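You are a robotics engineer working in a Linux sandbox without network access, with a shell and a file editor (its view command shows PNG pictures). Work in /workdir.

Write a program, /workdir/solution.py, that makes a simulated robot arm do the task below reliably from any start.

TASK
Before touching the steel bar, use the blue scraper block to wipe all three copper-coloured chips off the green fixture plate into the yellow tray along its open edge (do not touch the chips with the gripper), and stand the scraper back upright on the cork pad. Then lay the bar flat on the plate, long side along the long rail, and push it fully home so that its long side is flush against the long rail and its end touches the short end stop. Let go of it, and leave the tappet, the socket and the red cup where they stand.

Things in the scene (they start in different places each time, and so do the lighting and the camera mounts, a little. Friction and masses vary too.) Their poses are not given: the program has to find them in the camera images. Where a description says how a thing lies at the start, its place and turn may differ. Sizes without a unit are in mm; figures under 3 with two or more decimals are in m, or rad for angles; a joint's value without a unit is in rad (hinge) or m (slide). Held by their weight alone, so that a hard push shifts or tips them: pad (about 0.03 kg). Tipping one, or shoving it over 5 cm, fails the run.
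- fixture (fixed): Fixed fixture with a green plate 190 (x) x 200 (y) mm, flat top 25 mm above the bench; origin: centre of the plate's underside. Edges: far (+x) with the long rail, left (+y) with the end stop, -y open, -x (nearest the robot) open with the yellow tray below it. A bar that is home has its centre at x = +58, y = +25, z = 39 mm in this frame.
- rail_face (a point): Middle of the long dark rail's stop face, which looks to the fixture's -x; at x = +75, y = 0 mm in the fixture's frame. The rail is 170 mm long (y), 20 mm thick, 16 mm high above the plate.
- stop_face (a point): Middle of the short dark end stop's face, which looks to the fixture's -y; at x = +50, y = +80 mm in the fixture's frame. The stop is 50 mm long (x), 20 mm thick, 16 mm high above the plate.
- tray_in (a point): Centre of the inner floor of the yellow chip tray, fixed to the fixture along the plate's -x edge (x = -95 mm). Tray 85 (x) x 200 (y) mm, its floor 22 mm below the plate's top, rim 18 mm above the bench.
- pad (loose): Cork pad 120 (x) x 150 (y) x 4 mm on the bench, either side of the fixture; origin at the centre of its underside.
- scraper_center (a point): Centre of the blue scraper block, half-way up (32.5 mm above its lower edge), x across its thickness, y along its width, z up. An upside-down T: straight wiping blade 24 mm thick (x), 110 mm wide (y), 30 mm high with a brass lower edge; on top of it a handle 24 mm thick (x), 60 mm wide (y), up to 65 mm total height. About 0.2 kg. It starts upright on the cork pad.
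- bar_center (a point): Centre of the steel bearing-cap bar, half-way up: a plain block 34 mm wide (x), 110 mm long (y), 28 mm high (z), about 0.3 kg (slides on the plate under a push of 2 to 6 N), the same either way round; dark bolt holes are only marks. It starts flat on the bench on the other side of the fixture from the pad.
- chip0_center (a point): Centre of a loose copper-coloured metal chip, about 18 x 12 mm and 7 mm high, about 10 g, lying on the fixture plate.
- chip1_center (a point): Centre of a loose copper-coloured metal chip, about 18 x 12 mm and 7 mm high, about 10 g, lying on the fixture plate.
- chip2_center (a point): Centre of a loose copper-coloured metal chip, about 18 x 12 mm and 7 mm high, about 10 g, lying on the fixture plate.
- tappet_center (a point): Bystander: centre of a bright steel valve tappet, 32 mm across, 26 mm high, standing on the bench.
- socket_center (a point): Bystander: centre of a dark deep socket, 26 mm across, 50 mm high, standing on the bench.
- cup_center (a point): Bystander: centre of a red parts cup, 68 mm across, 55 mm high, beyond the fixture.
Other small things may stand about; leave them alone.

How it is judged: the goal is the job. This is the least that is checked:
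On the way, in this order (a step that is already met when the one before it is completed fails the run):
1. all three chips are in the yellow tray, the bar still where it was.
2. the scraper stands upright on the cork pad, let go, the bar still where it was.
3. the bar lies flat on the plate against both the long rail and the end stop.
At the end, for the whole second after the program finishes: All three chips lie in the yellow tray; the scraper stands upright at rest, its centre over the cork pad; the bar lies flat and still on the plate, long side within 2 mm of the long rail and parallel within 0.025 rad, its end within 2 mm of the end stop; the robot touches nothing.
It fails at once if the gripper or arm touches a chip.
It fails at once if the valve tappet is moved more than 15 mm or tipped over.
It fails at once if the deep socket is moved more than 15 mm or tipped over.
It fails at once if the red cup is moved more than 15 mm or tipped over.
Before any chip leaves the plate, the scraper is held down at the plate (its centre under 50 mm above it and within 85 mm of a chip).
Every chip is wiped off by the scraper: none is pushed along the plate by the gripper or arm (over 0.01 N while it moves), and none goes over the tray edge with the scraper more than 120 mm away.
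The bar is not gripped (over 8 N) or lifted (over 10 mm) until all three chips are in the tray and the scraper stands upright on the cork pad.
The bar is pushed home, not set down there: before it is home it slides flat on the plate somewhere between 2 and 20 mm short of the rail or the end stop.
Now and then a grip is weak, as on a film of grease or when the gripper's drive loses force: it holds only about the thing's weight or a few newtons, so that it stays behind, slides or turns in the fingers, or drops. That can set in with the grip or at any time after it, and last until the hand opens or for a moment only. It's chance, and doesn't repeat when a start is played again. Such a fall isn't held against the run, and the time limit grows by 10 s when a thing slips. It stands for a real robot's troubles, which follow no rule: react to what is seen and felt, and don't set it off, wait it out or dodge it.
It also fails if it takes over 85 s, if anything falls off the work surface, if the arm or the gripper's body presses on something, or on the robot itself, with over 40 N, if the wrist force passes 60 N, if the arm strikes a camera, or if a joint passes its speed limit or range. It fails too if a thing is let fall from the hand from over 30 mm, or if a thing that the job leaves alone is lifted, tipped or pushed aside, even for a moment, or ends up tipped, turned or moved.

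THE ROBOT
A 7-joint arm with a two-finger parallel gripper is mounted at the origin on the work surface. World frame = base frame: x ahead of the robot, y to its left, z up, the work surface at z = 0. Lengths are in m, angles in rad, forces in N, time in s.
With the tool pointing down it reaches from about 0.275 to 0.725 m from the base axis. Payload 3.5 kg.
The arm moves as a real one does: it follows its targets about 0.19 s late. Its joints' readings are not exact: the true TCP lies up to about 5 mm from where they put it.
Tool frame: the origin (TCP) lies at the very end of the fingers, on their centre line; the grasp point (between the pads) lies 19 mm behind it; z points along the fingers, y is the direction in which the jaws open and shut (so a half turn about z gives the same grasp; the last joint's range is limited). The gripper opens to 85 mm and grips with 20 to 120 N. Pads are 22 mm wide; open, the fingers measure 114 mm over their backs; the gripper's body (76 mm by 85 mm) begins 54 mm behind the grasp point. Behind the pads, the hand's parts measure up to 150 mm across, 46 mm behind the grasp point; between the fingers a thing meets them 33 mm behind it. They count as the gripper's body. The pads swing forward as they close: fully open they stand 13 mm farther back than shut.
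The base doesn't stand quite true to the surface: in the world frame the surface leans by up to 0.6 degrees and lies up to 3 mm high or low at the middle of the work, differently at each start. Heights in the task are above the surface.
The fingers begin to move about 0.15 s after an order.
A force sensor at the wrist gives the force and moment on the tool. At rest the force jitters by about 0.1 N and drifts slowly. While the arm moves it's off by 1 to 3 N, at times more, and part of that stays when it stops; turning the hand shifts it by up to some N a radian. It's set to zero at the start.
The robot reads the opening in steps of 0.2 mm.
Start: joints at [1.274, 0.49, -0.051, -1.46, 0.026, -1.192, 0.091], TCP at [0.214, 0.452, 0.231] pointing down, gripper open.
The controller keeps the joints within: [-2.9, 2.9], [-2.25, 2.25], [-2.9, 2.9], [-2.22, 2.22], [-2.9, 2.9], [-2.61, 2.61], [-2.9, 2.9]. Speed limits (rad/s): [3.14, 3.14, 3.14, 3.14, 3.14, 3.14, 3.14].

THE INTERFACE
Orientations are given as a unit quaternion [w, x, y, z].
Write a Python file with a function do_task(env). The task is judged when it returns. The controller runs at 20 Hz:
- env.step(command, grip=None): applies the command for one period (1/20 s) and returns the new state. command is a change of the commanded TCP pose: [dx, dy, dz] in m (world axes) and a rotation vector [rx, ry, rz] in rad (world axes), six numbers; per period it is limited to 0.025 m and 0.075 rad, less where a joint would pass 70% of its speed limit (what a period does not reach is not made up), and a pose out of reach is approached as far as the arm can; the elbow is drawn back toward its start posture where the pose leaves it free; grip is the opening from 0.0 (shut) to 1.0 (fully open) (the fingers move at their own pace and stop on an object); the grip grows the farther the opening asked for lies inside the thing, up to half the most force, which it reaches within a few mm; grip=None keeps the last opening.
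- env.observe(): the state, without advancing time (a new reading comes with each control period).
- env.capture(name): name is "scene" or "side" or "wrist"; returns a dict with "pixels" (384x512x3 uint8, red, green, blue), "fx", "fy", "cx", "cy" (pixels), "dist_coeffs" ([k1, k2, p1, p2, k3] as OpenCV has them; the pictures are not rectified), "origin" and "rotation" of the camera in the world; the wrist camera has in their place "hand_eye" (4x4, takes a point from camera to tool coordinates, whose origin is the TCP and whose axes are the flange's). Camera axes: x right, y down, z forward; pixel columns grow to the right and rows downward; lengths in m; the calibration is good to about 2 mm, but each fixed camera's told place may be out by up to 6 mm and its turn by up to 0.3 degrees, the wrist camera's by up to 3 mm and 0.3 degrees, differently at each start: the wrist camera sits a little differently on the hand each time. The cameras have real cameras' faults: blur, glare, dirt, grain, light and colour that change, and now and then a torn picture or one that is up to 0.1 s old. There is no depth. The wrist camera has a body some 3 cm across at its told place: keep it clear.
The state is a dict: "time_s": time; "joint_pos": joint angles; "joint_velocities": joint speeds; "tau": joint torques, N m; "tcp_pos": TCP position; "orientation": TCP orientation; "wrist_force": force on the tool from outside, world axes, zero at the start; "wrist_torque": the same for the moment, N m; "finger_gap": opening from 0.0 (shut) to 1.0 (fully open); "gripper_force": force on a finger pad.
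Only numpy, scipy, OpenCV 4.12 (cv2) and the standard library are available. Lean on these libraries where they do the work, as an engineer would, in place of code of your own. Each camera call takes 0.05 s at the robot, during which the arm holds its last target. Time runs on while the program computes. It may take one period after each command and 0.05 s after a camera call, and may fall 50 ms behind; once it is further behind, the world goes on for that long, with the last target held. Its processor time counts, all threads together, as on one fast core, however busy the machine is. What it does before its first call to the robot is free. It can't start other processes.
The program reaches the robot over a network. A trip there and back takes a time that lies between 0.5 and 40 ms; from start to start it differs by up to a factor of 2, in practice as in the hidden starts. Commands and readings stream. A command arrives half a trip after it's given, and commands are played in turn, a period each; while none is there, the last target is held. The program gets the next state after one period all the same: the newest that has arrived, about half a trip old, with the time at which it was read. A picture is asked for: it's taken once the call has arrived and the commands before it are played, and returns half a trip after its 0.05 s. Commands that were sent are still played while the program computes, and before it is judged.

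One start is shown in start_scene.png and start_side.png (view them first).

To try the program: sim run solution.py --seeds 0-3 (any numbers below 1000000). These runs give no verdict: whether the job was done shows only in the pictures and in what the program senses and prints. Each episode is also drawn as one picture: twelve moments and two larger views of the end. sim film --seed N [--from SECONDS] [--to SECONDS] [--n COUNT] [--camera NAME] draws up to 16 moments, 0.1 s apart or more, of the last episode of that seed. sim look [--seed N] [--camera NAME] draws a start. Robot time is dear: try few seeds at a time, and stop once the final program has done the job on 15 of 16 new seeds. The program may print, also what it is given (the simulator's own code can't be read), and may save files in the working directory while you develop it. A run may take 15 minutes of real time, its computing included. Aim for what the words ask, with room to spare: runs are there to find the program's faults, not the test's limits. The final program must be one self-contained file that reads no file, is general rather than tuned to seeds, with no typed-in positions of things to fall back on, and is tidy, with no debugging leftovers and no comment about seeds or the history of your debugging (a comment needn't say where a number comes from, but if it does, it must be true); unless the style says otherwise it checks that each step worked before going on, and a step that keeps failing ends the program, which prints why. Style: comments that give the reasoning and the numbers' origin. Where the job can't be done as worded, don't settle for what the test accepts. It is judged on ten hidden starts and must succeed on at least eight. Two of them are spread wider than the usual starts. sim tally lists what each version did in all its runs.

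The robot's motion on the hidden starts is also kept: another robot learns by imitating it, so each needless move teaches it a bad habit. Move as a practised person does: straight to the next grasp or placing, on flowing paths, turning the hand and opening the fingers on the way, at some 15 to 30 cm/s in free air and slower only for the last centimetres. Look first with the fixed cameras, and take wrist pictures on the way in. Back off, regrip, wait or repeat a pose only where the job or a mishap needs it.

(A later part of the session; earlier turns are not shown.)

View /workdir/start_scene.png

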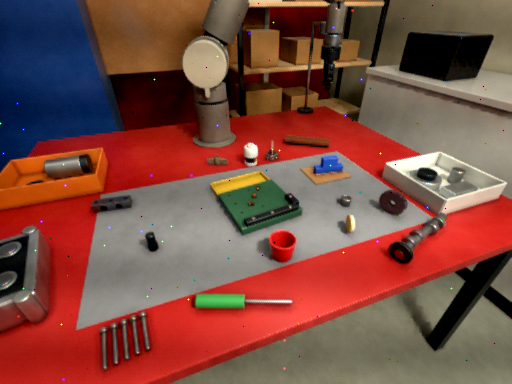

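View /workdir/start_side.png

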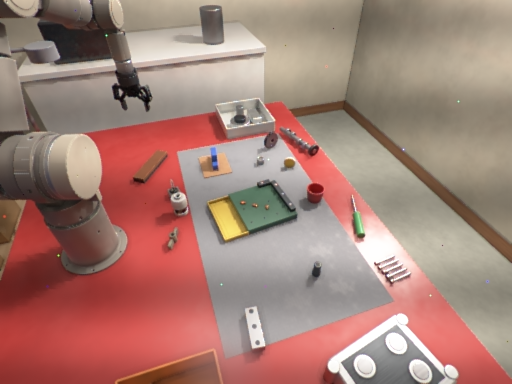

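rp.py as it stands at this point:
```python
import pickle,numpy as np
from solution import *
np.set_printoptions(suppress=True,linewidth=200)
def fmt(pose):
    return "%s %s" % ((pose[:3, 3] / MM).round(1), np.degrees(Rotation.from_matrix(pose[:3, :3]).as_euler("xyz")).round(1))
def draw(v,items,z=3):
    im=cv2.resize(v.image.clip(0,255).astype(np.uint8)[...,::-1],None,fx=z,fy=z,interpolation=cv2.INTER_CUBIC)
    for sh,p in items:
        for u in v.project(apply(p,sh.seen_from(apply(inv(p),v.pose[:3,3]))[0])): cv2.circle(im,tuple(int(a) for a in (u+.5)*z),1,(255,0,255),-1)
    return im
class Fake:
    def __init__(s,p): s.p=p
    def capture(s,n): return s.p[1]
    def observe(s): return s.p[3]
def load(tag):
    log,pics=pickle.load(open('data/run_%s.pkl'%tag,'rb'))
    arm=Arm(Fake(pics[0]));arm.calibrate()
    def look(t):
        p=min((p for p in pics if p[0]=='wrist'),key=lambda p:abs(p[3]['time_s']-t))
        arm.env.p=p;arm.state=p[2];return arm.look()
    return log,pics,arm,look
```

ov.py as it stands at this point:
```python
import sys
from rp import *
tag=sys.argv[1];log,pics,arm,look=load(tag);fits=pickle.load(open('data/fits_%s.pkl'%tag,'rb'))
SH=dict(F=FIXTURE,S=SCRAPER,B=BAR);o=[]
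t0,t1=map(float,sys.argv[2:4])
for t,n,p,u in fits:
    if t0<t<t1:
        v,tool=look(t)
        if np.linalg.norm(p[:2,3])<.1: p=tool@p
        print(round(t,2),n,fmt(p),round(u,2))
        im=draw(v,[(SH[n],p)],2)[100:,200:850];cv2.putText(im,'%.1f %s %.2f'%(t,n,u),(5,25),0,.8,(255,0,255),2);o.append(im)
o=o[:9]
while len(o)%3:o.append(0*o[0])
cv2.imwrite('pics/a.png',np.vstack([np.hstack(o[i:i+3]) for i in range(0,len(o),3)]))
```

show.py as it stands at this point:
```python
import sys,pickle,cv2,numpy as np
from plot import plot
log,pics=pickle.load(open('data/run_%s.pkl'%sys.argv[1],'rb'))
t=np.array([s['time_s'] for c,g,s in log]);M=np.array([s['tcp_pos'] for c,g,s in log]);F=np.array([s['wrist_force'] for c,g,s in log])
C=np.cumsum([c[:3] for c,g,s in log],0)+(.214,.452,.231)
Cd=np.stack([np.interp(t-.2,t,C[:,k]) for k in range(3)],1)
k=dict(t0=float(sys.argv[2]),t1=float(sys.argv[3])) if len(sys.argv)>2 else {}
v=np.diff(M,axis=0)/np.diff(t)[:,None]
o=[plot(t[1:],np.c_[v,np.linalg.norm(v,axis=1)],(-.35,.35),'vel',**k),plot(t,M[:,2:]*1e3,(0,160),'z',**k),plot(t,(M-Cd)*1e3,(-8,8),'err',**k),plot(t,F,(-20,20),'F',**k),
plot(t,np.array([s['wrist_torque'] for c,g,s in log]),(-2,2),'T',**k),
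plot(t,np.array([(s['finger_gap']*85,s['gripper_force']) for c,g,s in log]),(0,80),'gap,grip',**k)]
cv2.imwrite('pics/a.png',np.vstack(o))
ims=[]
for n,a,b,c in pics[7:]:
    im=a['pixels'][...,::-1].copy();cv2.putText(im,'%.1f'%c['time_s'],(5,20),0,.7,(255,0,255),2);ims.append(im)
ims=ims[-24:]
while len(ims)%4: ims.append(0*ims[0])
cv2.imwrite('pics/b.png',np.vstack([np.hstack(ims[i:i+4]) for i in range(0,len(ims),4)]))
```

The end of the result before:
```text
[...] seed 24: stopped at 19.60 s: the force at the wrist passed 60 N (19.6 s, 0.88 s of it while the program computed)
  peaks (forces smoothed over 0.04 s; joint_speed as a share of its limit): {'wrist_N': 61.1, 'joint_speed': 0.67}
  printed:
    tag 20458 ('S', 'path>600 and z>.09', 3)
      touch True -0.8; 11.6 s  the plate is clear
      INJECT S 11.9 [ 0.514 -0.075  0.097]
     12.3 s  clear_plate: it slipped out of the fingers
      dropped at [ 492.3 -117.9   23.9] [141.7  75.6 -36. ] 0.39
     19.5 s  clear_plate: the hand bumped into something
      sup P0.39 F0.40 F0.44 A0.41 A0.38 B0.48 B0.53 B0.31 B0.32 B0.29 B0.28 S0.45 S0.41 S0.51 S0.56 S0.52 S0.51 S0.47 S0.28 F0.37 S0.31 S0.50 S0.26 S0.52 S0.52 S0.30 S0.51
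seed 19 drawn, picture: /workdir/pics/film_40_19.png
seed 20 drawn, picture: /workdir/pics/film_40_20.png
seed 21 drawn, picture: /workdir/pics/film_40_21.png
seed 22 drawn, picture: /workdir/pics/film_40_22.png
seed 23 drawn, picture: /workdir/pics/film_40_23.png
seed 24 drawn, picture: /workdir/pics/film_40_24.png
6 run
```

```bash
cd /workdir; python3 - <<'E'
from rp import *
for tag,k in(('14896',12),('14895',24)):
  for t,n,p,u in pickle.load(open('data/fits_%s.pkl'%tag,'rb'))[:k]: print(round(t,1),n,fmt(p),round(u,2))
log,pics=pickle.load(open('data/run_14896.pkl','rb'))
cv2.imwrite('pics/c.png',cv2.resize(np.vstack([np.hstack([pics[i][1]['pixels'] for i in(1,4)]),np.hstack([pics[i][1]['pixels'] for i in(7,-1)])])[...,::-1],None,fx=1.7,fy=1.7))
E
python3 ov.py 20458 12 30; cp pics/a.png pics/d.png; python3 show.py 20458 11 20
```

View /workdir/pics/c.png

View /workdir/pics/b.png

View /workdir/pics/a.png

```text
0.0 P [-0.7 -0.6 -1.5] [ 0. -0. -0.] 0.38
0.0 F [631.8 -91.6   0. ] [ -0.    0.  -11.3] 0.16
0.0 F [634.8 -97.1  -0. ] [ -0.  -0. -12.] 0.31
0.0 A [520.4 137.8   4. ] [-0.   0.  -2.5] 0.05
0.0 A [484.7 145.5   4. ] [ -0.    0.  -11.4] 0.22
0.0 B [ 357.9 -406.4   14. ] [ -0.    0.  -10.7] 0.16
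0.0 B [ 367.3 -403.7   14. ] [ -0.   -0.  -10.7] 0.49
0.0 B [ 561.9 -207.6   14. ] [ 0.   0.  78.7] 0.1
0.0 B [ 569.5 -199.6   14. ] [-0.   0.  74.9] 0.15
0.0 B [ 656.2 -602.7   14. ] [ -0.    0.  -78.6] 0.1
0.0 B [ 643.5 -585.7   14. ] [ -0.    0.  -78.4] 0.19
3.3 S [481.8 162.7   4. ] [ -0.    0.  -18.5] 0.13
0.0 P [-2.8 -2.2 -0.6] [ 0. -0.  0.] 0.37
0.0 F [565.8  43.   -0. ] [  0.   -0.  -13.3] 0.44
0.0 F [570.   40.8   0. ] [  0.    0.  -12.4] 0.4
0.0 A [444.8 336.2   4. ] [-0.  -0.   3.2] 0.56
0.0 A [452.1 341.3   4. ] [ 0. -0. -2.] 0.45
0.0 B [ 346.2 -259.3   14. ] [ -0.    0.  -18.6] 0.5
0.0 B [ 346.7 -262.5   14. ] [  0.   -0.  -21.2] 0.45
0.0 B [ 653.2 -592.9   14. ] [  0.   -0.  -75.8] 0.18
0.0 B [ 652.1 -582.4   14. ] [ -0.  -0. -78.] 0.18
0.0 B [ 384.2 -260.    14. ] [ -0.    0.  -20.7] 0.29
0.0 B [ 374.8 -253.7   14. ] [  0.    0.  -11.9] 0.08
2.7 S [449.6 330.7   4. ] [ 0.  -0.  -0.7] 0.59
2.7 S [449.8 330.2  -3.2] [-0.  -0.  -0.8] 0.69
2.7 S [449.8 330.2  -3.2] [-0.  -0.  -0.8] 0.69
2.7 S [449.8 330.3  -3. ] [-0.  -0.  -0.8] 0.7
2.7 S [450.1 353.8  -1.8] [ 0. -0. -1.] 0.36
3.7 S [449.1 330.4   1.3] [-0.  -0.  -0.6] 0.61
5.4 S [449.6 330.1   0.4] [-0. -0. -1.] 0.59
5.8 S [449.6 330.2   0.3] [-0.  -0.  -1.2] 0.59
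7.0 S [-0.1  0.1 35.9] [179.2   0.   90. ] 0.6
8.9 S [ 2.6  0.  39.2] [179.7   0.   90.2] 0.57
8.9 F [566.3  41.8  -2.7] [  0.2  -0.3 -12.4] 0.37
11.1 S [-0.5  0.3 42.1] [179.2   0.   90.3] 0.46
12.8 S [-0.6  0.2 42. ] [179.1  -0.   90.1] 0.62
Traceback (most recent call last):
  File "/workdir/ov.py", line 3, in <module>
    tag=sys.argv[1];log,pics,arm,look=load(tag);fits=pickle.load(open('data/fits_%s.pkl'%tag,'rb'))
                                      ~~~~^^^^^
  File "/workdir/rp.py", line 16, in load
    log,pics=pickle.load(open('data/run_%s.pkl'%tag,'rb'))
                         ~~~~^^^^^^^^^^^^^^^^^^^^^^^^^^^^
FileNotFoundError: [Errno 2] No such file or directory: 'data/run_20458.pkl'
Traceback (most recent call last):
  File "/workdir/show.py", line 3, in <module>
    log,pics=pickle.load(open('data/run_%s.pkl'%sys.argv[1],'rb'))
                         ~~~~^^^^^^^^^^^^^^^^^^^^^^^^^^^^^^^^^^^^
FileNotFoundError: [Errno 2] No such file or directory: 'data/run_20458.pkl'
```

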